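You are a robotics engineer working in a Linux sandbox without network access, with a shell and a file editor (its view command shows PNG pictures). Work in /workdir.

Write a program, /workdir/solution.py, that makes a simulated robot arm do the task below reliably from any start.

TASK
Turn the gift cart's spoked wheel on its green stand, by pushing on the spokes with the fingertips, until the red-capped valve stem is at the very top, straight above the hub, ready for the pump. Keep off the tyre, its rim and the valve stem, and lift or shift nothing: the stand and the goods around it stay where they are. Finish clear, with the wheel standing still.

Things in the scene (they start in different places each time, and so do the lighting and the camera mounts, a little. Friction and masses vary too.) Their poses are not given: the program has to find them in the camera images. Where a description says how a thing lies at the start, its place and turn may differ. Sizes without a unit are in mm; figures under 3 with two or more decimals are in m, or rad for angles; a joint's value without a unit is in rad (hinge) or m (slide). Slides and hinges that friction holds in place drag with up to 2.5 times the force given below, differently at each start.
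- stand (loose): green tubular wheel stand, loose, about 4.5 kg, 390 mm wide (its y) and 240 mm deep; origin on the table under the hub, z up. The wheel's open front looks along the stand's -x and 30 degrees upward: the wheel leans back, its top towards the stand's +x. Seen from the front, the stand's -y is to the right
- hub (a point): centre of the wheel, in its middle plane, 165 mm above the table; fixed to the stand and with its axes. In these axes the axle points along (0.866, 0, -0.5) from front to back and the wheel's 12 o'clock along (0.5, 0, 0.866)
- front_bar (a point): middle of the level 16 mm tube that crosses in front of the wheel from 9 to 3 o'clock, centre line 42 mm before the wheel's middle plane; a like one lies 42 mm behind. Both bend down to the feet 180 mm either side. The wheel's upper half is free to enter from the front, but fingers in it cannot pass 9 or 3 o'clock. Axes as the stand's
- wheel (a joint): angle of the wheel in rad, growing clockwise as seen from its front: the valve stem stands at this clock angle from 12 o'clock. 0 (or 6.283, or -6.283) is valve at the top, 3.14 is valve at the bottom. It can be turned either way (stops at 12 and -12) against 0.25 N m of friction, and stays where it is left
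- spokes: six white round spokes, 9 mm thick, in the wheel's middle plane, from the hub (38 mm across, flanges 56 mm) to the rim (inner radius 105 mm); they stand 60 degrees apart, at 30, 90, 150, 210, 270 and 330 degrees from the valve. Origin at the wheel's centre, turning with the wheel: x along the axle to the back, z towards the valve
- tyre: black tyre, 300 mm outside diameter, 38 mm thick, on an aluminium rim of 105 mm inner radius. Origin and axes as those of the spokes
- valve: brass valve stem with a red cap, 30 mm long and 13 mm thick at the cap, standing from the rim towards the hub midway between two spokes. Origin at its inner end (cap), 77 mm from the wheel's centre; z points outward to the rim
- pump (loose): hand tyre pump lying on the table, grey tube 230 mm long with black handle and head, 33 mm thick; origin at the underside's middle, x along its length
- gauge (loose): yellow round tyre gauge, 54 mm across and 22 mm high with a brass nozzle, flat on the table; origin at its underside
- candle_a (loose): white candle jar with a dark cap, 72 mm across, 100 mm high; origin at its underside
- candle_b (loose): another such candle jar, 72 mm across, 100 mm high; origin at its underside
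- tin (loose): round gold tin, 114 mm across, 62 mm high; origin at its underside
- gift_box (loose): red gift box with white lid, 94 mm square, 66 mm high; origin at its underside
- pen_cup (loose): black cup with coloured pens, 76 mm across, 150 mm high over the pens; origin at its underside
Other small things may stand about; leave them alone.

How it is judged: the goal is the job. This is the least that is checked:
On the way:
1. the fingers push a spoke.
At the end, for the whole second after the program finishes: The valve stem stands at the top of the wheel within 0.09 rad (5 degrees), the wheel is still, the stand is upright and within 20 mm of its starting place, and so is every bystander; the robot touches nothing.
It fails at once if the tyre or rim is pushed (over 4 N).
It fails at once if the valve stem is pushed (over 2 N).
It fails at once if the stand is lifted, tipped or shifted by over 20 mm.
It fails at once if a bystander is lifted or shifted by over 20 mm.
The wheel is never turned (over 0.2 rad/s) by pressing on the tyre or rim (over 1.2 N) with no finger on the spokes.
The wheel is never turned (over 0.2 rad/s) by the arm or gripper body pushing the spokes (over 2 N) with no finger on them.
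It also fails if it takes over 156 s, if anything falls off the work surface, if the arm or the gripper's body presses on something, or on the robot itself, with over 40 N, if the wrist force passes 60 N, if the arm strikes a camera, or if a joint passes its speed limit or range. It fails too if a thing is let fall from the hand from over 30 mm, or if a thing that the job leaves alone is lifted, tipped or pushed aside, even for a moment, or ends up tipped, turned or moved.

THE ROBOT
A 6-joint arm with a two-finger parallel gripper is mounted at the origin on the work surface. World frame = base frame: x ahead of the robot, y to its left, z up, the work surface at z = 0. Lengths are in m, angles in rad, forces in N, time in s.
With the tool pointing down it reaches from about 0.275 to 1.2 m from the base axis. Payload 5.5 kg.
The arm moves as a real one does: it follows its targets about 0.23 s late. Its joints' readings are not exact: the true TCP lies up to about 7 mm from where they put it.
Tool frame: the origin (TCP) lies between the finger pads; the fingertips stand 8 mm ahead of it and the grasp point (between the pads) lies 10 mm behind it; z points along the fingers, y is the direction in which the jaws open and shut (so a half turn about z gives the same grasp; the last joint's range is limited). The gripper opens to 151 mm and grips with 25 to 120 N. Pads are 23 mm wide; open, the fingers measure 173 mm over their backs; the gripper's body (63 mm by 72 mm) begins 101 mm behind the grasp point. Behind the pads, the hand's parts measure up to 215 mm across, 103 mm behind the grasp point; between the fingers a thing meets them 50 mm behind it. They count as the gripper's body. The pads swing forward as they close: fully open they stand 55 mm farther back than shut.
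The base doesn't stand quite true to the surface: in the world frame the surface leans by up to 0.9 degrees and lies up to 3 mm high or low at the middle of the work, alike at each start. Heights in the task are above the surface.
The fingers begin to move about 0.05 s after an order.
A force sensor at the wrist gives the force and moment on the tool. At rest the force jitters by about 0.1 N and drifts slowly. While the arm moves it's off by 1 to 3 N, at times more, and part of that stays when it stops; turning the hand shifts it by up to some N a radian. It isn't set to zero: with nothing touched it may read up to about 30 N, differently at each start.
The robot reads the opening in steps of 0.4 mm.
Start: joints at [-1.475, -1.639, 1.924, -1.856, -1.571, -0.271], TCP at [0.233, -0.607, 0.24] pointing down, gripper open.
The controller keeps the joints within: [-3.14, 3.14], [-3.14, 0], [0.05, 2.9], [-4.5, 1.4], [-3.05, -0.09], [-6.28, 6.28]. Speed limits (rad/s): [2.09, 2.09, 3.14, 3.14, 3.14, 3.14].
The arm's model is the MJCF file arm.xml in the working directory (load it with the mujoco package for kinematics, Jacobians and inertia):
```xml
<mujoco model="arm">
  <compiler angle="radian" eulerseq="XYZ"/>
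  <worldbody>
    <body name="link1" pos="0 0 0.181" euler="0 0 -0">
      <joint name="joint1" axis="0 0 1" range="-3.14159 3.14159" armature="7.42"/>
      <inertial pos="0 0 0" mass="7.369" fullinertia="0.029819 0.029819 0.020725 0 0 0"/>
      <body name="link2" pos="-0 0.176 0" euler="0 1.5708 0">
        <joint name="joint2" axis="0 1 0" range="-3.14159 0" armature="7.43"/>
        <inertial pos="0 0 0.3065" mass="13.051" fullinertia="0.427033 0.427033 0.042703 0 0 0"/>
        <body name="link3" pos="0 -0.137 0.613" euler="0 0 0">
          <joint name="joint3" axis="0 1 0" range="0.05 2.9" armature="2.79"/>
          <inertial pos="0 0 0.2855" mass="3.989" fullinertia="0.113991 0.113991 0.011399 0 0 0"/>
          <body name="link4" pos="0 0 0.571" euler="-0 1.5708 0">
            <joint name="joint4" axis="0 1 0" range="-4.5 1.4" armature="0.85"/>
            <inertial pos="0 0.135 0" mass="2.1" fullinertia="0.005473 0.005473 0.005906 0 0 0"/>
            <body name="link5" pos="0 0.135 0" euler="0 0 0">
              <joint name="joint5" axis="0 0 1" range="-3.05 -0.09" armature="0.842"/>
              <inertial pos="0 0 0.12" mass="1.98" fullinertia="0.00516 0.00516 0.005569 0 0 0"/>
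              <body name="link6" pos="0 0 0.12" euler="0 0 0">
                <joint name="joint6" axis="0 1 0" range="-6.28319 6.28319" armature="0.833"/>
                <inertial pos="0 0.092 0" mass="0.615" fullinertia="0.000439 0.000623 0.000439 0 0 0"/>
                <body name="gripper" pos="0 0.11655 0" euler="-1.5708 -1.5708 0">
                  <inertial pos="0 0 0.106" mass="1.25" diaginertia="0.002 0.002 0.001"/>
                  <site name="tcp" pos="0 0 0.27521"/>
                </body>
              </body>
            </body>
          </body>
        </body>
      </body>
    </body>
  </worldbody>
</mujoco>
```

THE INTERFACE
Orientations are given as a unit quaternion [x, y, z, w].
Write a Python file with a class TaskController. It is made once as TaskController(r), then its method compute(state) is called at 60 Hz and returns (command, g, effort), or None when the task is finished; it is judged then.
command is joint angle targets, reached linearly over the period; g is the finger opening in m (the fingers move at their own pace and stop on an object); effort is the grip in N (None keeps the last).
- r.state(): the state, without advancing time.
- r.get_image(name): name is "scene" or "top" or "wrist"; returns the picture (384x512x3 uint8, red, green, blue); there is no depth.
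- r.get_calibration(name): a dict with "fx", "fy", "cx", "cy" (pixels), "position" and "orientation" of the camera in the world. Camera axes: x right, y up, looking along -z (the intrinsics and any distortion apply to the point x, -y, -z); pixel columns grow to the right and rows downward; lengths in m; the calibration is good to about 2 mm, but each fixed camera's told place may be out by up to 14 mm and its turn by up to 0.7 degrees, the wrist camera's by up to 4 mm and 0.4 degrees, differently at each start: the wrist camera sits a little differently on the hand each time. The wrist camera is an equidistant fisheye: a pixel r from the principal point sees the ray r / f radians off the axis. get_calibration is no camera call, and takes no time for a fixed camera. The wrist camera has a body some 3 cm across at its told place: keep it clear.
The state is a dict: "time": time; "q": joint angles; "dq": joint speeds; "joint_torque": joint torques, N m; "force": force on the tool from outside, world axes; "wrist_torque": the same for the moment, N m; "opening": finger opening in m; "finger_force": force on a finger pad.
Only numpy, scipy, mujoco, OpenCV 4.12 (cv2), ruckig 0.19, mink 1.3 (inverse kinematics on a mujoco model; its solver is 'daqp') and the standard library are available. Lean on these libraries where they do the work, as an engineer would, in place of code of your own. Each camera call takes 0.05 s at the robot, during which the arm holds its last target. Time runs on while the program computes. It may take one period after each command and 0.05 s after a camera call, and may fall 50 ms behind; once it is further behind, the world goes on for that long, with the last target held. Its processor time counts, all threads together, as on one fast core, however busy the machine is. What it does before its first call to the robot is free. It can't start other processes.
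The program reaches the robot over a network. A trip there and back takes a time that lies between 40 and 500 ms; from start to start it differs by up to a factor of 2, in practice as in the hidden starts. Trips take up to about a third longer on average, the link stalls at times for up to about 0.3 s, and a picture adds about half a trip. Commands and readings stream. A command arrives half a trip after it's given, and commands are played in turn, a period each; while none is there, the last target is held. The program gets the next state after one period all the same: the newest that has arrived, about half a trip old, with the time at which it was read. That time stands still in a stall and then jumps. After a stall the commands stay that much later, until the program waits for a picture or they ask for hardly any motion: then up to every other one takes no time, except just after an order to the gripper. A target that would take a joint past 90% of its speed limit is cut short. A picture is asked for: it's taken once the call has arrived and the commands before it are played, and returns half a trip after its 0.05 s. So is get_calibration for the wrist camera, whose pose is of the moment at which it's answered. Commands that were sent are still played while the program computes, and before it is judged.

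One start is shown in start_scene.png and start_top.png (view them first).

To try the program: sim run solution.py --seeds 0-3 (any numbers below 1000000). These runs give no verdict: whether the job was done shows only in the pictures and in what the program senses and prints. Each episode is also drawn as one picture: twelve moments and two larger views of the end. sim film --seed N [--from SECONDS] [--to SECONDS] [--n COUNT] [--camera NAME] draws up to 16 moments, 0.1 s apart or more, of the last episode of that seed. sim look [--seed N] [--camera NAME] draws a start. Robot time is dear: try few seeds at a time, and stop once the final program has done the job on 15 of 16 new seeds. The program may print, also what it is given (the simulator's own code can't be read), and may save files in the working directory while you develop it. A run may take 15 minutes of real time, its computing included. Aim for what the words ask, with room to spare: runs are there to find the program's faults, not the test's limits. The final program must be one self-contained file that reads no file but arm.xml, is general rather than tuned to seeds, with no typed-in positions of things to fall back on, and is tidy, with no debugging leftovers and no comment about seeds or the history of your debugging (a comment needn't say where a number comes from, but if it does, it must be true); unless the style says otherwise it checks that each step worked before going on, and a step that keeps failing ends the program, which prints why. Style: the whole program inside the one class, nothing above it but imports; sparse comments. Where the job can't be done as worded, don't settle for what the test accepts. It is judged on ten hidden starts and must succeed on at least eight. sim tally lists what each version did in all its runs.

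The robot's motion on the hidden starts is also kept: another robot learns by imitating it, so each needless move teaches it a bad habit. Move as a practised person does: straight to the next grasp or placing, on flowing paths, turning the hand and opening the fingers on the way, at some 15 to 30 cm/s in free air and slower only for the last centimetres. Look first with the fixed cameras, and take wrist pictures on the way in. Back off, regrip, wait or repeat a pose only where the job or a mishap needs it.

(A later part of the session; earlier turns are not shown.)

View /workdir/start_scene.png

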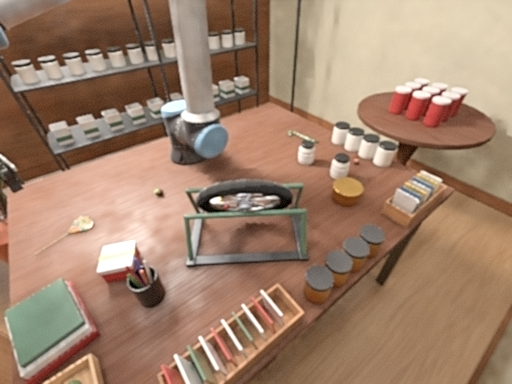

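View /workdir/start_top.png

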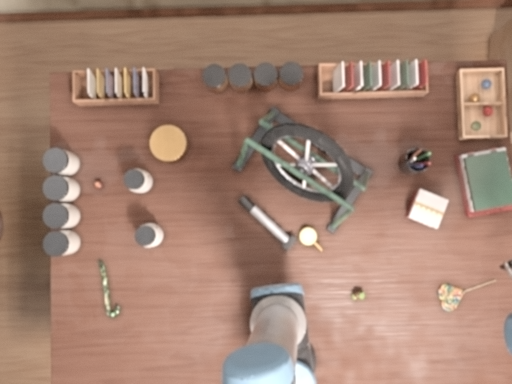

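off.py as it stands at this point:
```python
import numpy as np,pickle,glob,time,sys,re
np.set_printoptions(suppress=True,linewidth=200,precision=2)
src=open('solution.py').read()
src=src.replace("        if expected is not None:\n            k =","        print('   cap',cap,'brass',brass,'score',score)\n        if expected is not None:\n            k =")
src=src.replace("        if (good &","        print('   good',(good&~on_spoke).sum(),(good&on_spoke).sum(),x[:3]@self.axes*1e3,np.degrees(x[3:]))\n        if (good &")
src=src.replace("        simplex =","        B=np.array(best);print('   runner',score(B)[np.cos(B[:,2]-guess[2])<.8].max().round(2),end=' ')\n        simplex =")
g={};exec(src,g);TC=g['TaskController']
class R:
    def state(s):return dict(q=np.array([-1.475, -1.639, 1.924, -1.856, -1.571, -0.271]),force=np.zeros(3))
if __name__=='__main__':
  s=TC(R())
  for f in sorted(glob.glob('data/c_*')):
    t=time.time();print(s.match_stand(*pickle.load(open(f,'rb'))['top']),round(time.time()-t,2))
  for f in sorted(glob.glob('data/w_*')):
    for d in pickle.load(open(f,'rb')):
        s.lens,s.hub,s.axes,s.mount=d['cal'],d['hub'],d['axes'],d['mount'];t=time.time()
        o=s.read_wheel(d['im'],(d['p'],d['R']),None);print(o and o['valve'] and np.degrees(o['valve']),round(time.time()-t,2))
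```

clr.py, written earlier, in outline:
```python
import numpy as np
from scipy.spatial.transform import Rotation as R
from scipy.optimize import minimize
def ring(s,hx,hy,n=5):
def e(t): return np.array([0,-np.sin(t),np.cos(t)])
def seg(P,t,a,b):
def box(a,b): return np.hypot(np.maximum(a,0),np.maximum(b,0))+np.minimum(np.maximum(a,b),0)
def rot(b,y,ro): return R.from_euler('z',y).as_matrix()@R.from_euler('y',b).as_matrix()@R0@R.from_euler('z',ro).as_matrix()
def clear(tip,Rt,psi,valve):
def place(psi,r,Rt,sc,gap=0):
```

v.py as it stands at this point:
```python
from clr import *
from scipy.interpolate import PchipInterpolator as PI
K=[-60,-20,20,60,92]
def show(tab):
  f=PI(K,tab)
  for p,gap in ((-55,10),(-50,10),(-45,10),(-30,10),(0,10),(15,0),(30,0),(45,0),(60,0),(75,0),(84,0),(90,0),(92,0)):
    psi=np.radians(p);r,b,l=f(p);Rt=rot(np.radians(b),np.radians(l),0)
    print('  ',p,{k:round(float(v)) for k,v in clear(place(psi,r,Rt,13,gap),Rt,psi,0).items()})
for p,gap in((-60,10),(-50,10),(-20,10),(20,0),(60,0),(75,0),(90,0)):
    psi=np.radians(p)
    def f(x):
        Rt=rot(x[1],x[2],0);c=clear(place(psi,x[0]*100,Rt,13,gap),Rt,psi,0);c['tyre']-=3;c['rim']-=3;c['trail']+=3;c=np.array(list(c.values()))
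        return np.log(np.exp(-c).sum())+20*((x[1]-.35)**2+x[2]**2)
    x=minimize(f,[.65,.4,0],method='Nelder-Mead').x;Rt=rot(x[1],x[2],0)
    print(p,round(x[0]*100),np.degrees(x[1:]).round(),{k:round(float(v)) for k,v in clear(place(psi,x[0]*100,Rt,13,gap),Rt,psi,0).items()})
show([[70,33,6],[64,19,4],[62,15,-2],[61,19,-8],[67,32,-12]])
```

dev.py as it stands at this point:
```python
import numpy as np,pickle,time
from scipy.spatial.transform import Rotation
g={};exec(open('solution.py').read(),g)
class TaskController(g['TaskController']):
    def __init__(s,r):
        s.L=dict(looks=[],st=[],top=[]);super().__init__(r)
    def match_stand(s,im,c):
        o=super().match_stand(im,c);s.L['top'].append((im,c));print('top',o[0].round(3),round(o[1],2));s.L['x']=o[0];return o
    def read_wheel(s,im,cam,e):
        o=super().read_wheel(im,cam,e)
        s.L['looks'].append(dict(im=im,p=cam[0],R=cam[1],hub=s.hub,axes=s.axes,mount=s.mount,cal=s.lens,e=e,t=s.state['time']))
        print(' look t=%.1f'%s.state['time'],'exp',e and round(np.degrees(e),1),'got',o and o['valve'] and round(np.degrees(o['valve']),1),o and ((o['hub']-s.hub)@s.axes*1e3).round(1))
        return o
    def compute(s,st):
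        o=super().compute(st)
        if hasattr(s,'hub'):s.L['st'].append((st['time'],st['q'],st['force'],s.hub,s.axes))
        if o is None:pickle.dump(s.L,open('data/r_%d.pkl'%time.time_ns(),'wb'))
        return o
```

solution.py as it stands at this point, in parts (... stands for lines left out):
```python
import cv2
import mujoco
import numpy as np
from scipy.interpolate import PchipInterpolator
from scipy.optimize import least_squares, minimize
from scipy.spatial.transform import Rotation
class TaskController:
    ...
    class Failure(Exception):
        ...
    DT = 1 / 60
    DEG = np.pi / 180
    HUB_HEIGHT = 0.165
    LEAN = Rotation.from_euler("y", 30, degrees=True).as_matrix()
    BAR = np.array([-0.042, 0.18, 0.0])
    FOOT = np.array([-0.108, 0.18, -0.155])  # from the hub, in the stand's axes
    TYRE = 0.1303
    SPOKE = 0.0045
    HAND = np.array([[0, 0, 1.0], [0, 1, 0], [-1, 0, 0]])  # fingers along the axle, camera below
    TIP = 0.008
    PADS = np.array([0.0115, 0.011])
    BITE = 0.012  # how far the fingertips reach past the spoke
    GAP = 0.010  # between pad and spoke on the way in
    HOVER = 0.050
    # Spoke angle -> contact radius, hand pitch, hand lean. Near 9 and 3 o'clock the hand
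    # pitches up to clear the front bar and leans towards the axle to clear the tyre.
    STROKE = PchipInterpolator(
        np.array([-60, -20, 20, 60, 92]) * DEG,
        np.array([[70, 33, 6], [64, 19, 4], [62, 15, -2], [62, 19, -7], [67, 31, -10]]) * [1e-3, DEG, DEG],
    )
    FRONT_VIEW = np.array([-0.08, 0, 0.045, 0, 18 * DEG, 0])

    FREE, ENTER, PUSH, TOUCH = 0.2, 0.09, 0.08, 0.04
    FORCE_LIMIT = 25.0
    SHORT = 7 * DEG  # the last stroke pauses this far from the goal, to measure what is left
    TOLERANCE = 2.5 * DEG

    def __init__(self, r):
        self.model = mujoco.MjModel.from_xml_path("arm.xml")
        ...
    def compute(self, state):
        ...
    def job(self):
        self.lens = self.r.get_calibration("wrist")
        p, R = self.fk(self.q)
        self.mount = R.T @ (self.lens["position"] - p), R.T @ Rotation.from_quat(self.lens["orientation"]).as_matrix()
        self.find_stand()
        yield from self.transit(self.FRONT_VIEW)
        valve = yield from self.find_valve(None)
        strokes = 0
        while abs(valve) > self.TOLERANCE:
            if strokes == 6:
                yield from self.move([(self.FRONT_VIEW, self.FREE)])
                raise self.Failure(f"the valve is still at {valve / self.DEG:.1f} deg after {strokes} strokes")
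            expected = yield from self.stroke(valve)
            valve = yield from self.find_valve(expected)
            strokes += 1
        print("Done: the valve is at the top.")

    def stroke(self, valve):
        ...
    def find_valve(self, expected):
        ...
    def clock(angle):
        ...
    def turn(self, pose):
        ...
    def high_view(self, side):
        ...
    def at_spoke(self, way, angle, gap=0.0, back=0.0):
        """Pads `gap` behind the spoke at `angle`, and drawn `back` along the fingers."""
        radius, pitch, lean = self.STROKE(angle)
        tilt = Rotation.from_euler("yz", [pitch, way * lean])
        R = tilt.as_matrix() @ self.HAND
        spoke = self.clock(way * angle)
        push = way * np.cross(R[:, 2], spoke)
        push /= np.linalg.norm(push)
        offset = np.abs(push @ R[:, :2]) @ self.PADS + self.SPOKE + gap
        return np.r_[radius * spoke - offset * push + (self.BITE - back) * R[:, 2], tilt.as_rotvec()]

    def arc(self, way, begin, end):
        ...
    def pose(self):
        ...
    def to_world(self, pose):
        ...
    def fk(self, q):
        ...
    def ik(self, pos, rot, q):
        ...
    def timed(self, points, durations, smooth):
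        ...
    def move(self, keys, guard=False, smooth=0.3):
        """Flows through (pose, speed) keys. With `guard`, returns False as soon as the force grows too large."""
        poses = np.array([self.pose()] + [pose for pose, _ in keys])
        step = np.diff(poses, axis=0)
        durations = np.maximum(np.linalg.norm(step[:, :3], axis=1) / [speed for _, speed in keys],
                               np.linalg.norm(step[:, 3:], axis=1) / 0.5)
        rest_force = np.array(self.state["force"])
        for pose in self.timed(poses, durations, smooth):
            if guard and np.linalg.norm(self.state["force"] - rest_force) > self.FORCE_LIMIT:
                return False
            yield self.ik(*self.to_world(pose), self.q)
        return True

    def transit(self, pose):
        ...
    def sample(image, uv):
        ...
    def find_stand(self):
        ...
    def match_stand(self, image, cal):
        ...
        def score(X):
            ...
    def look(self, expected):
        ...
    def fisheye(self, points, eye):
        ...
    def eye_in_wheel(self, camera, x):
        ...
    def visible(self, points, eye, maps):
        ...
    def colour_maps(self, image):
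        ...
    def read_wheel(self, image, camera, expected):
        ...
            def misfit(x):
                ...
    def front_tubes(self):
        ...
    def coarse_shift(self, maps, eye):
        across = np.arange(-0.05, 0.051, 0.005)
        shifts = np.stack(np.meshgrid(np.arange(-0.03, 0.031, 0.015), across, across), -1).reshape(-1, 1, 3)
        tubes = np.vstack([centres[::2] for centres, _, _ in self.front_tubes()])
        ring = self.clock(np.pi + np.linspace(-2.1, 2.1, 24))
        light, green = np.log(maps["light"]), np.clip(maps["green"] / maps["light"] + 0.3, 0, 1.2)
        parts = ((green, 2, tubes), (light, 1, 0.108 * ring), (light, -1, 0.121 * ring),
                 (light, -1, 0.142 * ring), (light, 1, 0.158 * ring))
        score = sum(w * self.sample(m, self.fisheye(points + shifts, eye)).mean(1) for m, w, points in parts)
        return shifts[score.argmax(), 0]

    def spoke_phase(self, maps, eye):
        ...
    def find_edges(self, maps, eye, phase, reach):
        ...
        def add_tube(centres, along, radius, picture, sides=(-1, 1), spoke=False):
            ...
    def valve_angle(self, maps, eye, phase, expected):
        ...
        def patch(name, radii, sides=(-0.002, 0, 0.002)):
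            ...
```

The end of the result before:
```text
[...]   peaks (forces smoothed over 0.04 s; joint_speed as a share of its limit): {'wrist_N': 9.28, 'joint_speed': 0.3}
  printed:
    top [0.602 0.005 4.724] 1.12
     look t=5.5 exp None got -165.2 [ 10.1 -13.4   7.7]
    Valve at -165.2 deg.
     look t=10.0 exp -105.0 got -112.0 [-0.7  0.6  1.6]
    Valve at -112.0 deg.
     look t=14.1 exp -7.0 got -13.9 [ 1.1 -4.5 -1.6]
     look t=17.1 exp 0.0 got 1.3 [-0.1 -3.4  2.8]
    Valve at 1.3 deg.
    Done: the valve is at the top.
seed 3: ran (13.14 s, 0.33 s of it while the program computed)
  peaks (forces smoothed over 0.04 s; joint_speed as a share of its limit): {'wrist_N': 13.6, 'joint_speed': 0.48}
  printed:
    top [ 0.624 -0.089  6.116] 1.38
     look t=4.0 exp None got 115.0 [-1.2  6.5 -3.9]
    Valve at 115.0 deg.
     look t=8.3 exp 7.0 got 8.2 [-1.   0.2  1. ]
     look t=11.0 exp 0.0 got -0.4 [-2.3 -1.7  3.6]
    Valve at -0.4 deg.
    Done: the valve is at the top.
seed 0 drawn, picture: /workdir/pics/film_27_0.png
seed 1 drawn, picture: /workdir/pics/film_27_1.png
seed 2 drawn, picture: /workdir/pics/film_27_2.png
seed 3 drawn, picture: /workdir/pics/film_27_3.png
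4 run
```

```bash
cd /workdir; cat > an.py <<'E'
from off import *
import cv2
s=TC(R());T=[]
for f in sorted(glob.glob('data/r_*'))[-int(sys.argv[1]):]:
    L=pickle.load(open(f,'rb'));print(f,L['x']);F0=L['st'][0][2];last=0
    for t,q,F,hub,A in L['st']:
        if t>L['looks'][0]['t'] and t-last>.19:
            last=t;p,Rt=s.fk(q);tip=(p+.008*Rt[:,2]-hub)@A*1e3
            if tip[0]>-10:print('  %.2f'%t,tip.round(0),((F-F0)@A).round(1))
    T.append(np.hstack(([l['im'][:340,60:,::-1] for l in L['looks']]+[np.zeros((340,452,3),np.uint8)]*5)[:5]))
cv2.imwrite('m.png',np.vstack(T))
E
python an.py 4
```

View /workdir/m.png

View /workdir/pics/film_27_0.png

```text
data/r_1799217706745638581.pkl [ 0.63 -0.07  0.04]
  6.30 [ -8. -54.  45.] [-0.1 -2.9  0.7]
  6.49 [  2. -52.  43.] [ 0.3 -2.3  0.4]
  6.72 [  6. -45.  47.] [ -4.9 -11.4  -3.2]
  6.91 [  8. -35.  52.] [-9.4 -9.5 -3.3]
  7.10 [ 10. -22.  57.] [-10.9  -9.6  -4.2]
  7.30 [13. -6. 59.] [-0.5 -3.6  0.6]
  7.49 [15.  8. 60.] [ -3.5 -13.7  -1. ]
  7.68 [16. 22. 57.] [ -4.5 -14.5   0.6]
  7.88 [17. 34. 51.] [ -3.9 -14.2   3.7]
  8.07 [18. 46. 42.] [ -2.8 -13.1   6.3]
  8.26 [19. 55. 32.] [ -0.1 -14.6   6.2]
  9.04 [19. 63. 20.] [  4.1 -14.1   7.7]
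  9.23 [19. 63. 20.] [  4.2 -14.2   7.6]
  9.43 [19. 63. 20.] [  4.3 -14.3   7.7]
  9.62 [19. 63. 20.] [  4.3 -14.7   7.9]
  9.82 [19. 64. 17.] [  5.6 -14.6   8.4]
  10.02 [19. 67. 10.] [  5.9 -12.8   8.6]
  10.21 [19. 68.  6.] [  6.3 -12.4   9.3]
  10.40 [18. 69.  6.] [  9.7 -10.2   5.3]
  10.59 [11. 69. 11.] [ 1.5 -1.7  1.1]
  10.78 [-6. 66. 24.] [ 0.1 -2.9  0.3]
data/r_1799217708018620671.pkl [ 0.62 -0.09  6.12]
  6.28 [-10. -53.  48.] [ 0.2 -0.5 -0.6]
  6.47 [  2. -51.  45.] [ 0.1 -1.1 -0.4]
  6.67 [  6. -46.  47.] [ 0.2 -0.3  0. ]
  6.86 [  8. -36.  51.] [-5.2 -5.4 -3.2]
  7.05 [ 10. -23.  56.] [-7.3 -5.7 -3.2]
  7.24 [12. -9. 59.] [-4.7 -8.8 -4.4]
  7.44 [14.  6. 60.] [-3.3 -8.8 -3.4]
  7.63 [16. 21. 57.] [ 0.3 -7.1 -1.7]
  7.83 [17. 34. 51.] [-0.8 -7.5  1.3]
  8.03 [18. 46. 41.] [ 0.1 -9.2  1.9]
  8.22 [19. 55. 31.] [ 4.2 -8.6  2.8]
  8.92 [19. 63. 19.] [ 4.9 -7.8  3.3]
  9.12 [19. 63. 19.] [ 5.1 -7.7  3.3]
  9.31 [19. 63. 19.] [ 4.9 -7.7  3.2]
  9.51 [19. 64. 19.] [ 4.8 -7.2  3.7]
  9.73 [19. 65. 16.] [ 4.  -7.6  4.4]
  9.93 [19. 67. 11.] [ 4.4 -7.1  4.5]
  10.12 [19. 68.  9.] [ 6.7 -7.   3.7]
  10.42 [12. 67. 14.] [ 0.7 -0.9 -1.4]
  10.61 [-4. 65. 26.] [ 0.7 -1.4 -0.8]
data/r_1799217721794015644.pkl [0.6  0.01 4.72]
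  8.04 [ 0. 43. 53.] [-0.3 -0.4 -0.6]
  8.23 [ 7. 38. 53.] [-0.1 -0.6 -0.3]
  8.43 [ 9. 29. 55.] [-3.2  4.4 -2.4]
  8.62 [11. 17. 59.] [-4.2  5.7 -3.6]
  8.82 [13.  2. 60.] [-2.7  9.1 -1.9]
  9.02 [ 15. -13.  59.] [-2.9  6.3 -2.3]
  9.22 [ 16. -24.  57.] [-0.1  5.7 -2.1]
  9.41 [ 17. -29.  55.] [ 0.   6.2 -0.9]
  9.62 [ 13. -29.  57.] [ 3.5  1.1 -0. ]
  9.82 [ -2. -26.  63.] [ 1.  -0.8 -0.9]
  12.36 [-0. 49. 48.] [-0.2 -0.3 -0.6]
  12.55 [ 5. 46. 47.] [ 0.4 -0.3 -0.4]
  12.75 [ 8. 40. 50.] [-0.4  0.2 -0.1]
  12.95 [ 9. 28. 55.] [-5.2  4.3 -2.9]
  13.14 [11. 15. 59.] [-2.8  3.1 -1.6]
  13.37 [13. -1. 61.] [-3.3  9.1 -1.8]
  13.57 [ 15. -17.  59.] [-3.7  6.7 -1.5]
  13.76 [ 17. -30.  53.] [-1.3  7.4 -0.5]
  13.97 [ 18. -44.  44.] [-0.7  7.1  1.2]
  14.90 [ 19. -63.  19.] [2.2 5.3 3.2]
  15.09 [ 19. -63.  19.] [2.2 5.  3.2]
  15.29 [ 19. -64.  19.] [2.4 5.1 3.4]
  15.48 [ 19. -64.  19.] [2.3 5.3 3.3]
  15.68 [ 19. -64.  18.] [2.  6.  3.3]
  15.87 [ 19. -66.  13.] [2.2 5.8 4.2]
  16.06 [ 19. -69.   5.] [3.3 4.5 4.4]
  16.28 [ 19. -70.   1.] [5.3 5.4 3.9]
  16.48 [ 15. -70.   4.] [ 2.3 -0.7 -0.1]
  16.68 [  1. -68.  15.] [ 0.2 -1.  -0.7]
data/r_1799217723024557406.pkl [ 0.57 -0.06  5.61]
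  7.33 [ -7. -25.  64.] [-1.5 -0.6 -1.6]
  7.53 [  6. -23.  61.] [-1.2 -0.5 -2.2]
  7.72 [ 10. -17.  60.] [-1.5  0.1 -1.4]
  7.92 [12. -7. 61.] [-8.9 -8.8 -1.3]
  8.12 [14.  8. 60.] [-7.1 -7.2 -2.5]
  8.32 [16. 21. 57.] [-4.3 -7.6 -2.7]
  8.51 [17. 28. 55.] [-2.  -7.7 -2.8]
  8.70 [17. 29. 54.] [ 1.8 -7.6 -3.8]
  8.89 [10. 29. 58.] [-0.5 -0.4 -2.3]
  9.08 [-7. 25. 65.] [-0.9 -0.  -1.8]
  11.52 [ -2. -50.  48.] [-0.9 -0.2 -1.8]
  11.71 [  5. -47.  47.] [-1.1 -0.3 -2. ]
  11.93 [  8. -40.  50.] [-1.4  0.1 -1.4]
  12.12 [  9. -30.  54.] [-3.7 -6.8 -3.8]
  12.32 [ 11. -16.  59.] [-6.3 -5.7 -1.8]
  12.54 [14.  0. 61.] [-8.4 -7.7 -0.7]
  12.74 [15. 16. 59.] [-7.9 -8.3 -0.2]
  12.97 [17. 32. 52.] [-5.6 -8.3  0.8]
  13.17 [18. 43. 44.] [-2.2 -7.4  1.8]
  13.38 [13. 47. 43.] [ 5.4 -3.6 -0.4]
  13.57 [-0. 47. 47.] [-1.4 -0.2 -1.8]
  18.19 [-9. 32. 67.] [-1.5  0.3 -1.3]
  18.38 [ 6. 33. 61.] [-1.4  0.  -1.6]
  18.57 [15. 34. 57.] [-1.2 -0.3 -1.9]
  18.77 [18. 37. 52.] [-1.7  0.2 -1.8]
  18.96 [18. 43. 45.] [-1.3 -0.2 -1.9]
  19.98 [19. 64. 19.] [ 4.4 -8.4  1.4]
  20.18 [19. 64. 19.] [ 4.3 -8.4  1.4]
  20.38 [19. 64. 19.] [ 4.5 -8.6  1.6]
  20.57 [19. 64. 19.] [ 4.6 -8.6  1.4]
  20.77 [19. 64. 18.] [ 4.6 -9.6  1.9]
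  20.96 [19. 66. 13.] [ 3.8 -7.4  1.9]
  21.16 [19. 68.  7.] [ 4.8 -7.2  2.6]
  21.35 [19. 70.  3.] [ 5.3 -7.8  2.8]
  21.54 [18. 70.  3.] [ 6.2 -0.4 -0.6]
  21.74 [ 6. 68. 12.] [-1.2 -0.5 -1.4]
```

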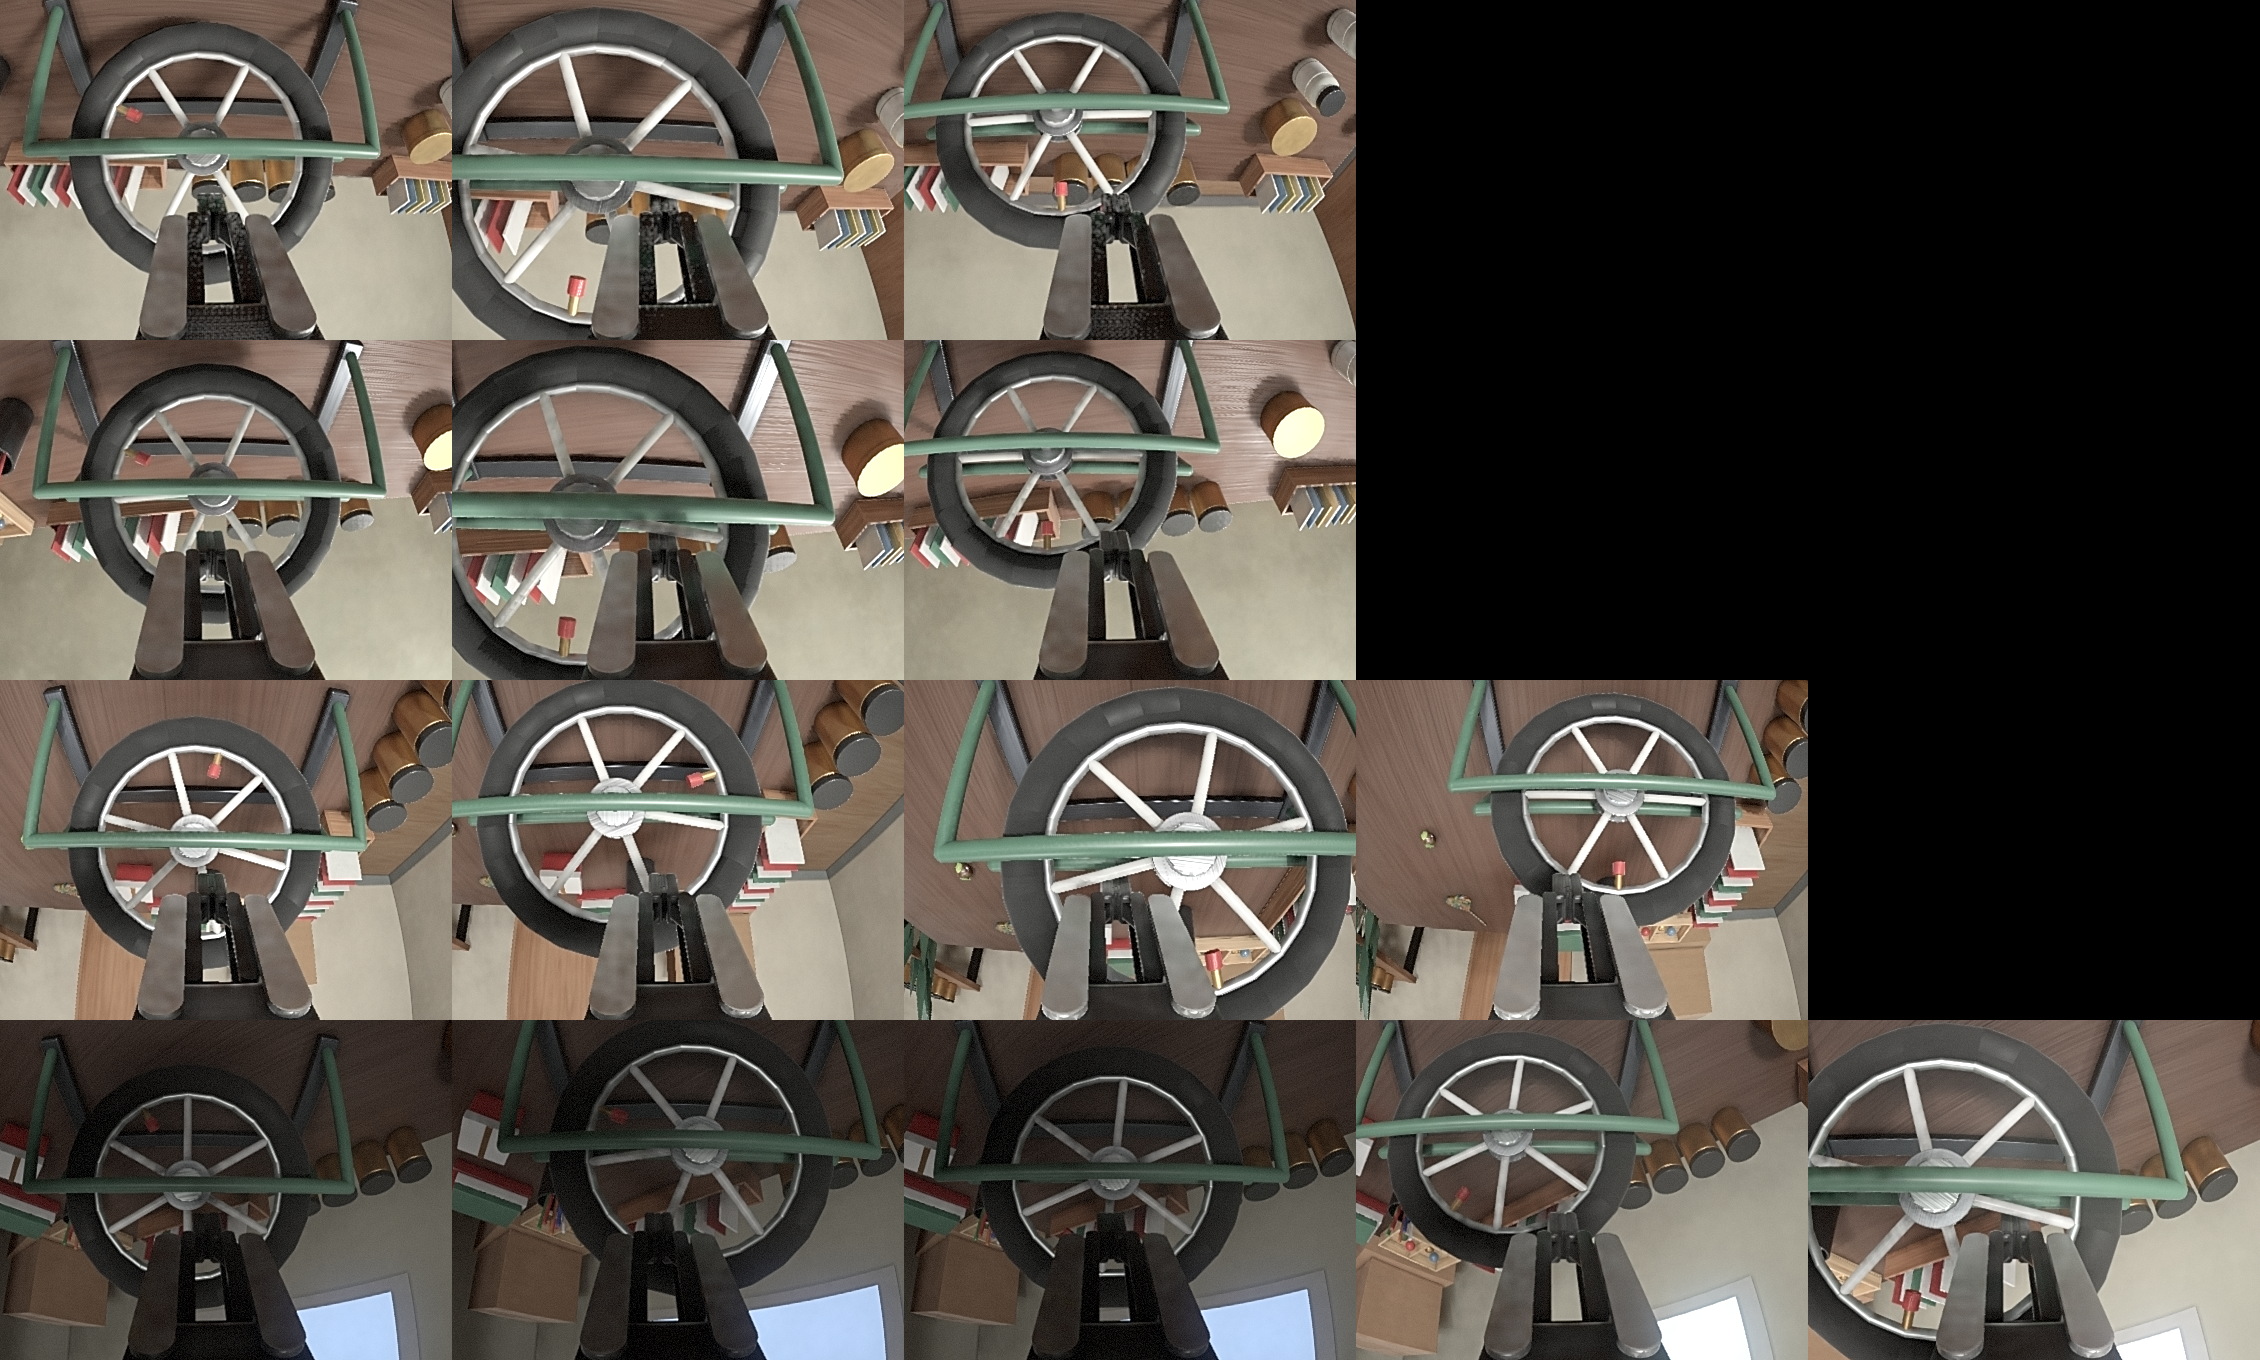

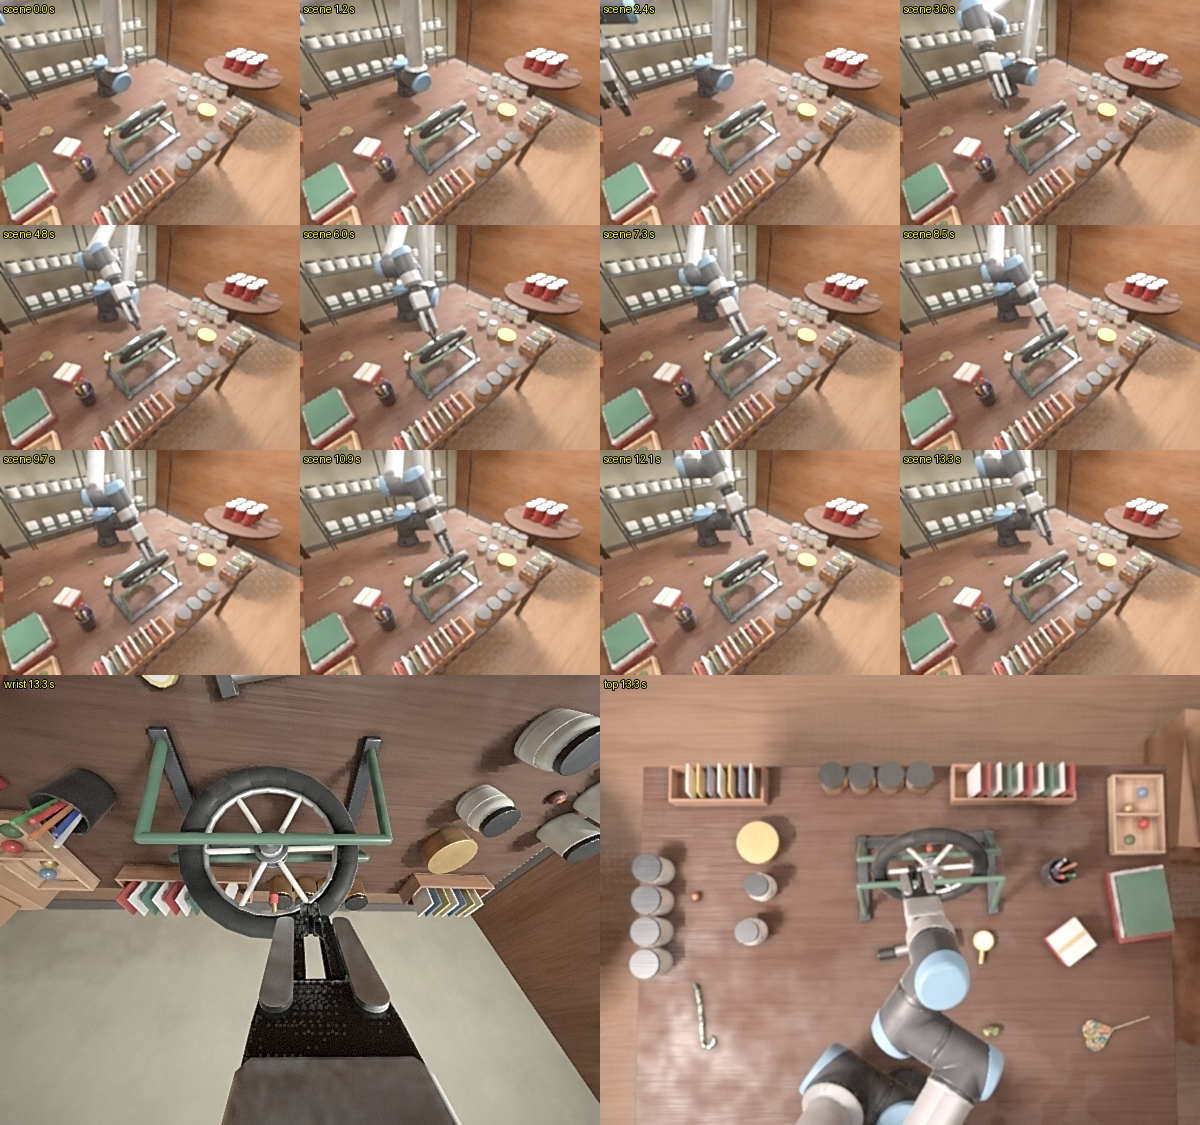

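```bash
cd /workdir; sim film --seed 0 --camera top --from 0 --to 13.2 --n 2; sim film --seed 1 --camera top --from 0 --to 24.4 --n 2; python - <<'E'
import glob,os,cv2,numpy as np
F=sorted(glob.glob('pics/*'),key=os.path.getmtime)[-2:];print(F);O=[]
for f in F:
    I=cv2.imread(f);print(I.shape);w=I.shape[1]//2;a,b=I[:,:w],I[:,w:2*w]
    O.append(np.hstack([a,b,cv2.absdiff(a,b)*2]))
cv2.imwrite('m.png',np.vstack(O))
E
python - <<'E'
import pickle,glob,numpy as np
L=pickle.load(open(sorted(glob.glob('/workdir/data/r_*'))[-1],'rb'));F0=L['st'][0][2]
for t,q,F,h,A in L['st']:
    if 12.6<t<13.2:print(round(t,3),((F-F0)@A).round(1))
E
```

View /workdir/m.png

```text
picture: /workdir/pics/part_0_0.png
picture: /workdir/pics/part_1_1.png
['pics/part_0_0.png', 'pics/part_1_1.png']
(450, 1200, 3)
(450, 1200, 3)
12.608 [-4.2 -7.  -1.1]
12.625 [-5.2 -9.6 -0.6]
12.642 [ -6.3 -10.3  -0.4]
12.658 [ -6.8 -10.1  -0.1]
12.675 [-7.4 -8.9  0.1]
12.692 [-7.6 -8.6 -0.3]
12.708 [-7.6 -8.5  0.1]
12.725 [-7.5 -8.3 -0.4]
12.725 [-7.5 -8.3 -0.4]
12.742 [-7.9 -8.3 -0.2]
12.758 [-8.5 -8.  -0.3]
12.775 [-7.8 -7.9 -0.6]
12.792 [-7.3 -8.1 -0.4]
12.808 [-7.6 -7.6 -0.7]
12.825 [-8.  -7.9 -0.2]
12.842 [-6.9 -7.3  0.1]
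12.858 [-7.2 -7.8 -0.3]
12.875 [-2.4 -6.7 -0.1]
12.892 [ -0.9 -10.    1.8]
12.908 [-1.8 -6.4  0.2]
12.925 [-2.6 -5.1  0.4]
12.975 [-5.6 -8.3  0.8]
12.992 [-4.7 -8.5  1.1]
13.008 [-4.9 -8.6  1.3]
13.025 [-5.3 -8.   0.6]
13.042 [-5.  -8.   0.8]
13.058 [-5.2 -8.   0.2]
13.075 [-4.9 -7.3  0.2]
13.092 [-0.9 -5.3 -0.6]
13.108 [-2.1 -2.4 -0.1]
13.125 [-2.1 -4.8  1.3]
13.133 [-2.2 -6.   2. ]
13.133 [-2.2 -6.   2. ]
13.15 [-2.4 -7.4  1.9]
13.167 [-2.2 -7.4  1.8]
13.183 [-1.3 -7.2  1.1]
```

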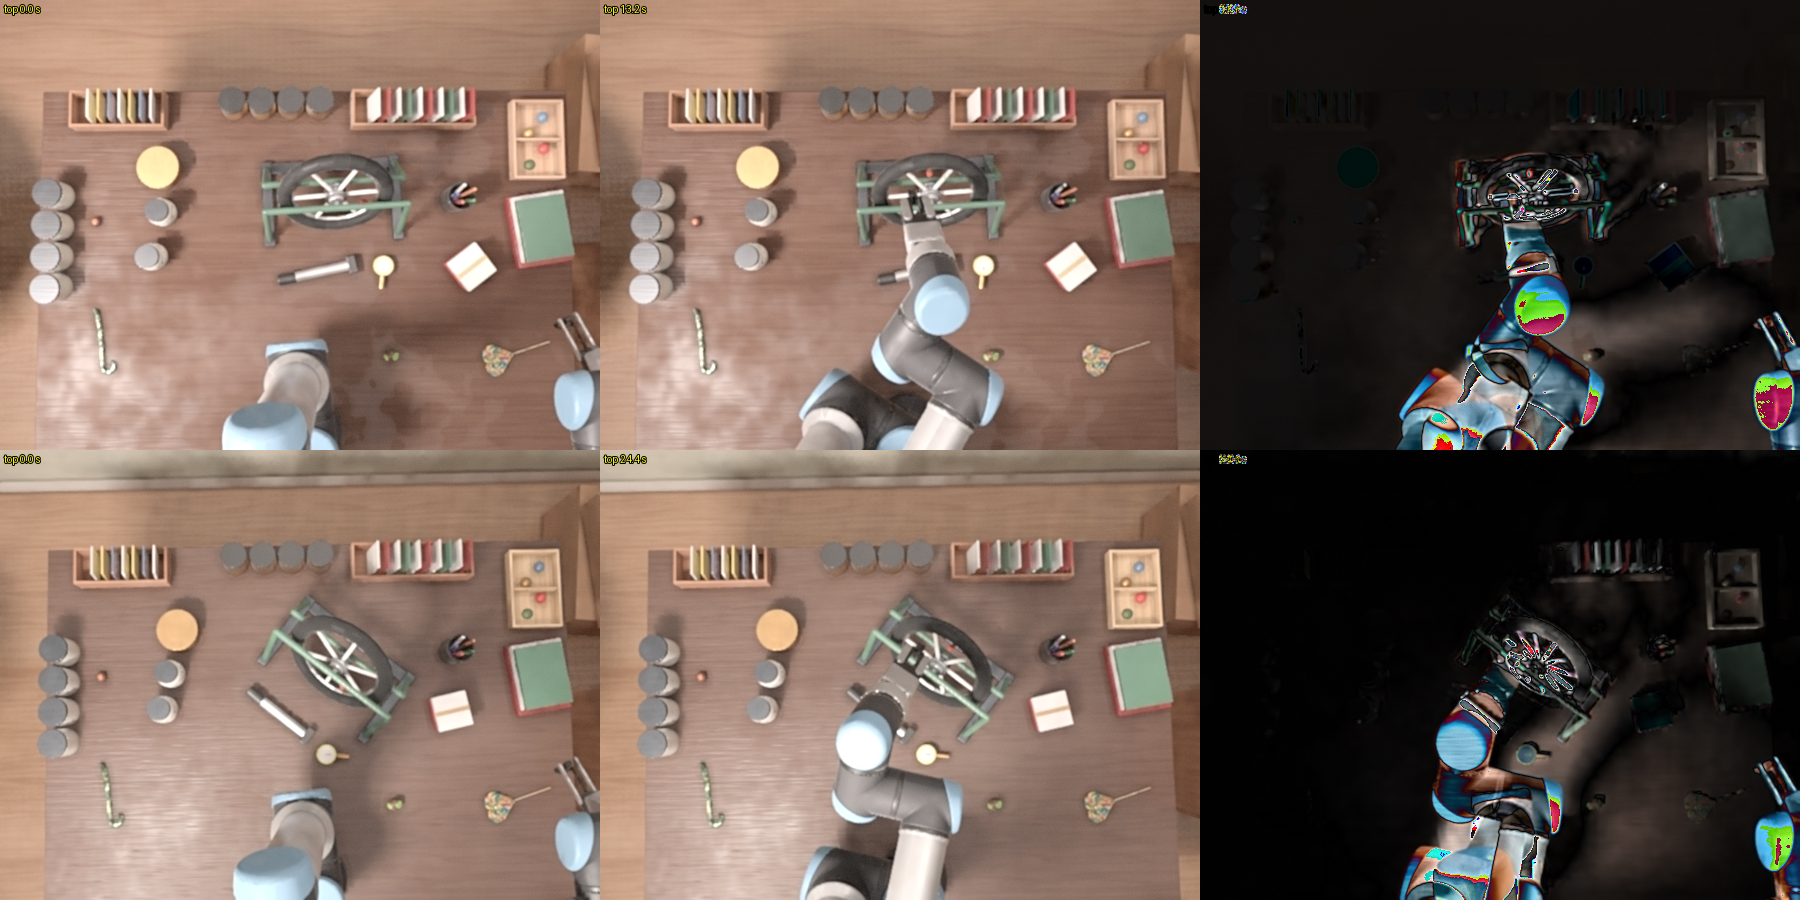

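```bash
cd /workdir; cat > v.py <<'E'
from clr import *
from scipy.interpolate import PchipInterpolator as PI
def pose(psi,rho,b,l,ro,gap,bite=12):
    Rt=rot(b,l,ro);n=np.cross(Rt[:,2],e(psi));n/=np.linalg.norm(n)
    s=bite+4.5*(.5-np.arcsin(-n[0]))
    tip=rho*e(psi)-n*(4.5+gap)-Rt@[11.5,-11,-s]
    al=np.degrees(np.arctan2(-n@Rt[:,1],n@Rt[:,0]))
    return tip,Rt,al
def show(p,rho,x,gap):
    tip,Rt,al=pose(np.radians(p),rho,*x,gap);print('  ',p,np.degrees(x).round(),'alpha',round(al),{k:round(float(v)) for k,v in clear(tip,Rt,np.radians(p),0).items()})
if __name__=='__main__':
 for rho in(72,76,80):
  print(rho)
  for p,gap in((-50,10),(-25,10),(0,10),(30,5),(60,0),(75,0),(90,0)):
    psi=np.radians(p)
    def f(x):
        tip,Rt,al=pose(psi,rho,*x,gap);c=clear(tip,Rt,psi,0);c['tyre']-=3;c['rim']-=3;c['trail']+=1;c=np.array(list(c.values()))
        return np.log(np.exp(-c).sum()+np.exp(-15))+15*((x[0]-.35)**2+x[1]**2)+max(2-al,0)**2+2*abs(x[2])
    x=min((minimize(f,[b,0,psi-np.pi/2+a],method='Nelder-Mead') for a in(.1,.5) for b in(.2,.5)),key=lambda o:o.fun).x;show(p,rho,x,gap)
E
python v.py
```

```text
72
   -50 [  34.    5. -108.] alpha 36 {'fb': 13, 'rb': 37, 'tyre': 18, 'rim': 16, 'hub': 30, 'trail': 29, 'body': 17}
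   -25 [  19.    4. -103.] alpha 13 {'fb': 21, 'rb': 42, 'tyre': 22, 'rim': 20, 'hub': 22, 'trail': 23, 'body': 19}
   0 [ 14.   6. -81.] alpha 9 {'fb': 30, 'rb': 51, 'tyre': 21, 'rim': 21, 'hub': 20, 'trail': 23, 'body': 20}
   30 [  8.   4. -43.] alpha 17 {'fb': 27, 'rb': 51, 'tyre': 19, 'rim': 20, 'hub': 17, 'trail': 30, 'body': 19}
   60 [11. -5. -4.] alpha 26 {'fb': 26, 'rb': 37, 'tyre': 20, 'rim': 19, 'hub': 17, 'trail': 31, 'body': 20}
   75 [18. -6.  5.] alpha 21 {'fb': 15, 'rb': 25, 'tyre': 18, 'rim': 18, 'hub': 15, 'trail': 23, 'body': 21}
   90 [30. -6. -0.] alpha 3 {'fb': 8, 'rb': 15, 'tyre': 12, 'rim': 12, 'hub': 9, 'trail': 13, 'body': 19}
76
   -50 [  34.    3. -120.] alpha 23 {'fb': 13, 'rb': 38, 'tyre': 17, 'rim': 16, 'hub': 29, 'trail': 31, 'body': 17}
   -25 [  18.    3. -113.] alpha 3 {'fb': 20, 'rb': 42, 'tyre': 21, 'rim': 20, 'hub': 25, 'trail': 25, 'body': 19}
   0 [ 15.   7. -88.] alpha 2 {'fb': 36, 'rb': 54, 'tyre': 21, 'rim': 20, 'hub': 25, 'trail': 25, 'body': 20}
   30 [  8.   4. -58.] alpha 2 {'fb': 26, 'rb': 51, 'tyre': 20, 'rim': 21, 'hub': 20, 'trail': 30, 'body': 19}
   60 [  8.   1. -16.] alpha 14 {'fb': 18, 'rb': 37, 'tyre': 19, 'rim': 19, 'hub': 16, 'trail': 36, 'body': 19}
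   75 [12.  0. -0.] alpha 15 {'fb': 14, 'rb': 27, 'tyre': 17, 'rim': 17, 'hub': 16, 'trail': 33, 'body': 20}
   90 [30. -9. -1.] alpha 4 {'fb': 8, 'rb': 14, 'tyre': 11, 'rim': 12, 'hub': 9, 'trail': 11, 'body': 18}
80
   -50 [  31.   12. -138.] alpha 2 {'fb': 14, 'rb': 37, 'tyre': 17, 'rim': 18, 'hub': 26, 'trail': 30, 'body': 19}
   -25 [  18.    4. -114.] alpha 2 {'fb': 23, 'rb': 45, 'tyre': 19, 'rim': 17, 'hub': 28, 'trail': 28, 'body': 19}
   0 [ 14.  12. -88.] alpha 2 {'fb': 38, 'rb': 58, 'tyre': 19, 'rim': 17, 'hub': 28, 'trail': 28, 'body': 20}
   30 [  8.   5. -58.] alpha 2 {'fb': 28, 'rb': 54, 'tyre': 20, 'rim': 18, 'hub': 24, 'trail': 33, 'body': 19}
   60 [ 10.  -4. -23.] alpha 7 {'fb': 15, 'rb': 35, 'tyre': 18, 'rim': 18, 'hub': 17, 'trail': 35, 'body': 20}
   75 [15. -8. -4.] alpha 13 {'fb': 14, 'rb': 24, 'tyre': 18, 'rim': 16, 'hub': 15, 'trail': 25, 'body': 20}
   90 [ 29. -11.  -1.] alpha 5 {'fb': 7, 'rb': 13, 'tyre': 11, 'rim': 13, 'hub': 9, 'trail': 10, 'body': 17}
```

```bash
cd /workdir; python - <<'E'
s=open('solution.py').read()
def rep(a,b):
    global s
    assert s.count(a)==1,a
    s=s.replace(a,b)
def between(a,b,new):
    global s
    i=s.index(a);j=s.index(b,i);s=s[:i]+new+s[j:]
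between("    PADS = ","    FRONT_VIEW",'''    EDGE = np.array([0.0115, 0.011])  # the pads' pushing edge, off the tool axis
    RADIUS = 0.078  # where that edge meets the spoke
    BITE = 0.014  # how far the fingertips reach past the spoke
    GAP = 0.010  # between pad and spoke on the way in
    HOVER = 0.055
    # Spoke angle -> the hand's roll, pitch and lean. It rolls with the wheel, so that the grippy pads do not
    # drag along the spoke and pull the stand. Near 9 and 3 o'clock it tilts to clear the front bar and the tyre.
    STROKE = PchipInterpolator(
        np.array([-55, -20, 20, 60, 93]) * DEG,
        np.array([[-124, 34, 6], [-102, 20, 5], [-63, 14, 3], [-21, 16, -4], [1, 31, -10]]) * DEG,
    )
''')
between("        radius, pitch, lean = self.STROKE","    def arc",'''        tilt = Rotation.from_euler("xyz", self.STROKE(angle) * [way, 1, way])
        R = tilt.as_matrix() @ self.HAND
        spoke = self.clock(way * angle)
        push = way * np.cross(R[:, 2], spoke)
        push /= np.linalg.norm(push)
        bite = self.BITE + self.SPOKE * np.arcsin(push[0])  # the pads roll over the round spoke as they tilt
        contact = self.RADIUS * spoke - (self.SPOKE + gap) * push
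        return np.r_[contact + R @ [-self.EDGE[0], way * self.EDGE[1], bite - back], tilt.as_rotvec()]

''')
rep("np.linalg.norm(step[:, 3:], axis=1) / 0.5)","np.linalg.norm(step[:, 3:] / [1.8, 0.9, 0.9], axis=1))")
between("        rest_force = ","            yield self.ik(*self","""        rest_force, strained = np.array(self.state["force"]), 0
        for pose in self.timed(poses, durations, smooth):
            strained = strained + 1 if np.linalg.norm(self.state["force"] - rest_force) > self.FORCE_LIMIT else 0
            if guard and strained > 5:
                return False
""")
rep("""        ring = self.clock(np.pi + np.linspace(-2.1, 2.1, 24))
""","""        tubes = tubes[self.visible(tubes, eye, maps)]
        ring = self.clock(np.arange(0, 360, 10) * self.DEG)
        ring = ring[self.visible(self.TYRE * ring, eye, maps)]
""")
rep("FREE, ENTER, PUSH, TOUCH = 0.2, 0.09, 0.08, 0.04","FREE, ENTER, PUSH, TOUCH = 0.2, 0.09, 0.07, 0.035")
open('solution.py','w').write(s)
s=open('dev.py').read()
rep("        if o is None:pickle","""        if o is None:
            import cv2
            a,c=s.L['top'][0];b=s.r.get_image('top');s.L['end']=b;x=s.L['x'];Rz=Rotation.from_euler('z',x[2]).as_matrix();out=[]
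            for y in(-.18,.18):
                v=(np.r_[x[:2],0]+Rz@[0.03,y,.1]-c['position'])@Rotation.from_quat(c['orientation']).as_matrix();u=int(c['cx']-c['fx']*v[0]/v[2]);w=int(c['cy']+c['fy']*v[1]/v[2])
                f=lambda I,n:cv2.resize(np.log((I[...,1]+5.)/(I[...,0]+5.)).astype('f4')[w-n:w+n,u-n:u+n],None,fx=6,fy=6,interpolation=cv2.INTER_CUBIC)
                _,m,_,l=cv2.minMaxLoc(cv2.matchTemplate(f(b,26),f(a,18),cv2.TM_CCOEFF_NORMED));out.append((round(float(np.hypot(l[0]-48,l[1]-48))/6*3.07,1),round(m,2)))
            print('STAND MOVED mm',out)
        if o is None:pickle""")
open('dev.py','w').write(s)
E
python paths.py && python off.py | grep -v -e cap -e good -e runner | tr '\n' ' '
```

```text
-179 13.666666666666666 3.05 {'fb': 7, 'rb': 14, 'tyre': 11, 'rim': 13, 'hub': 10}
-141 12.6 3.05 {'fb': 7, 'rb': 14, 'tyre': 11, 'rim': 13, 'hub': 10}
-139 10.15 3.05 {'fb': 7, 'rb': 14, 'tyre': 11, 'rim': 13, 'hub': 10}
-110 9.333333333333334 3.05 {'fb': 7, 'rb': 14, 'tyre': 11, 'rim': 13, 'hub': 10}
120 9.616666666666667 3.05 {'fb': 7, 'rb': 14, 'tyre': 11, 'rim': 13, 'hub': 10}
160 13.133333333333333 3.05 {'fb': 7, 'rb': 14, 'tyre': 11, 'rim': 13, 'hub': 10}
-19 8.616666666666667 3.05 {'fb': 15, 'rb': 38, 'tyre': 13, 'rim': 14, 'hub': 26}
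-4 8.25 3.05 {'fb': 25, 'rb': 44, 'tyre': 15, 'rim': 16, 'hub': 26}
25 7.066666666666666 3.05 {'fb': 7, 'rb': 14, 'tyre': 10, 'rim': 12, 'hub': 10}
-3.14 [ 0.28  0.37  0.39  0.2   0.07 -0.32 -0.57 -3.92]
-2.79 [ 0.31  0.39  0.38  0.21  0.06 -0.37 -0.58 -3.98]
-2.44 [ 0.35  0.39  0.38  0.2   0.07 -0.42 -0.59 -4.27]
-2.09 [ 0.38  0.41  0.38  0.13  0.07 -0.42 -0.61 -4.47]
-1.74 [ 0.41  0.43  0.4   0.11  0.08 -0.44 -0.62 -4.57]
-1.39 [ 0.44  0.43  0.45  0.12  0.07 -0.46 -0.61 -4.67]
-1.04 [ 0.48  0.38  0.45  0.11  0.07 -0.46 -0.61 -4.67]
-0.69 [ 0.5   0.34  0.38  0.12  0.06 -0.46 -0.58 -4.68]
-0.34 [ 0.54  0.28  0.33  0.15  0.06 -0.43 -0.57 -4.43]
0.01 [ 0.6   0.24  0.32  0.22  0.05 -0.34 -0.57 -3.97]
0.36 [ 0.57  0.25  0.34  0.21  0.08 -0.31 -0.66 -3.85]
0.71 [ 0.54  0.3   0.37  0.23  0.09 -0.31 -0.59 -3.73]
1.06 [ 0.5   0.3   0.38  0.27  0.09 -0.31 -0.66 -3.67]
1.41 [ 0.46  0.32  0.39  0.25  0.09 -0.31 -0.64 -3.63]
1.76 [ 0.4   0.31  0.4   0.25  0.09 -0.31 -0.62 -3.63]
2.11 [ 0.35  0.32  0.38  0.23  0.09 -0.31 -0.59 -3.68]
2.46 [ 0.3   0.33  0.38  0.22  0.09 -0.31 -0.57 -3.75]
2.81 [ 0.28  0.35  0.38  0.21  0.07 -0.31 -0.56 -3.83]
115.11840630355104 0.11 115.14089676219946 0.06 149.93315292182177 0.06 149.9102519566343 0.06 -163.15999405498374 0.06 -163.15372105025307 0.06 -165.076057332566 0.06 -165.22379185137044 0.06 134.36005242001784 0.06 134.42459427847277 0.06 None 0.06 None 0.05 108.67380091806403 0.06 108.75019016068818 0.06 -121.17916747380634 0.06 -121.12690719555516 0.06 -178.07869420965392 0.06 -178.01887947629635 0.06 -145.70308020920857 0.09 -145.73318557723923 0.09
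```

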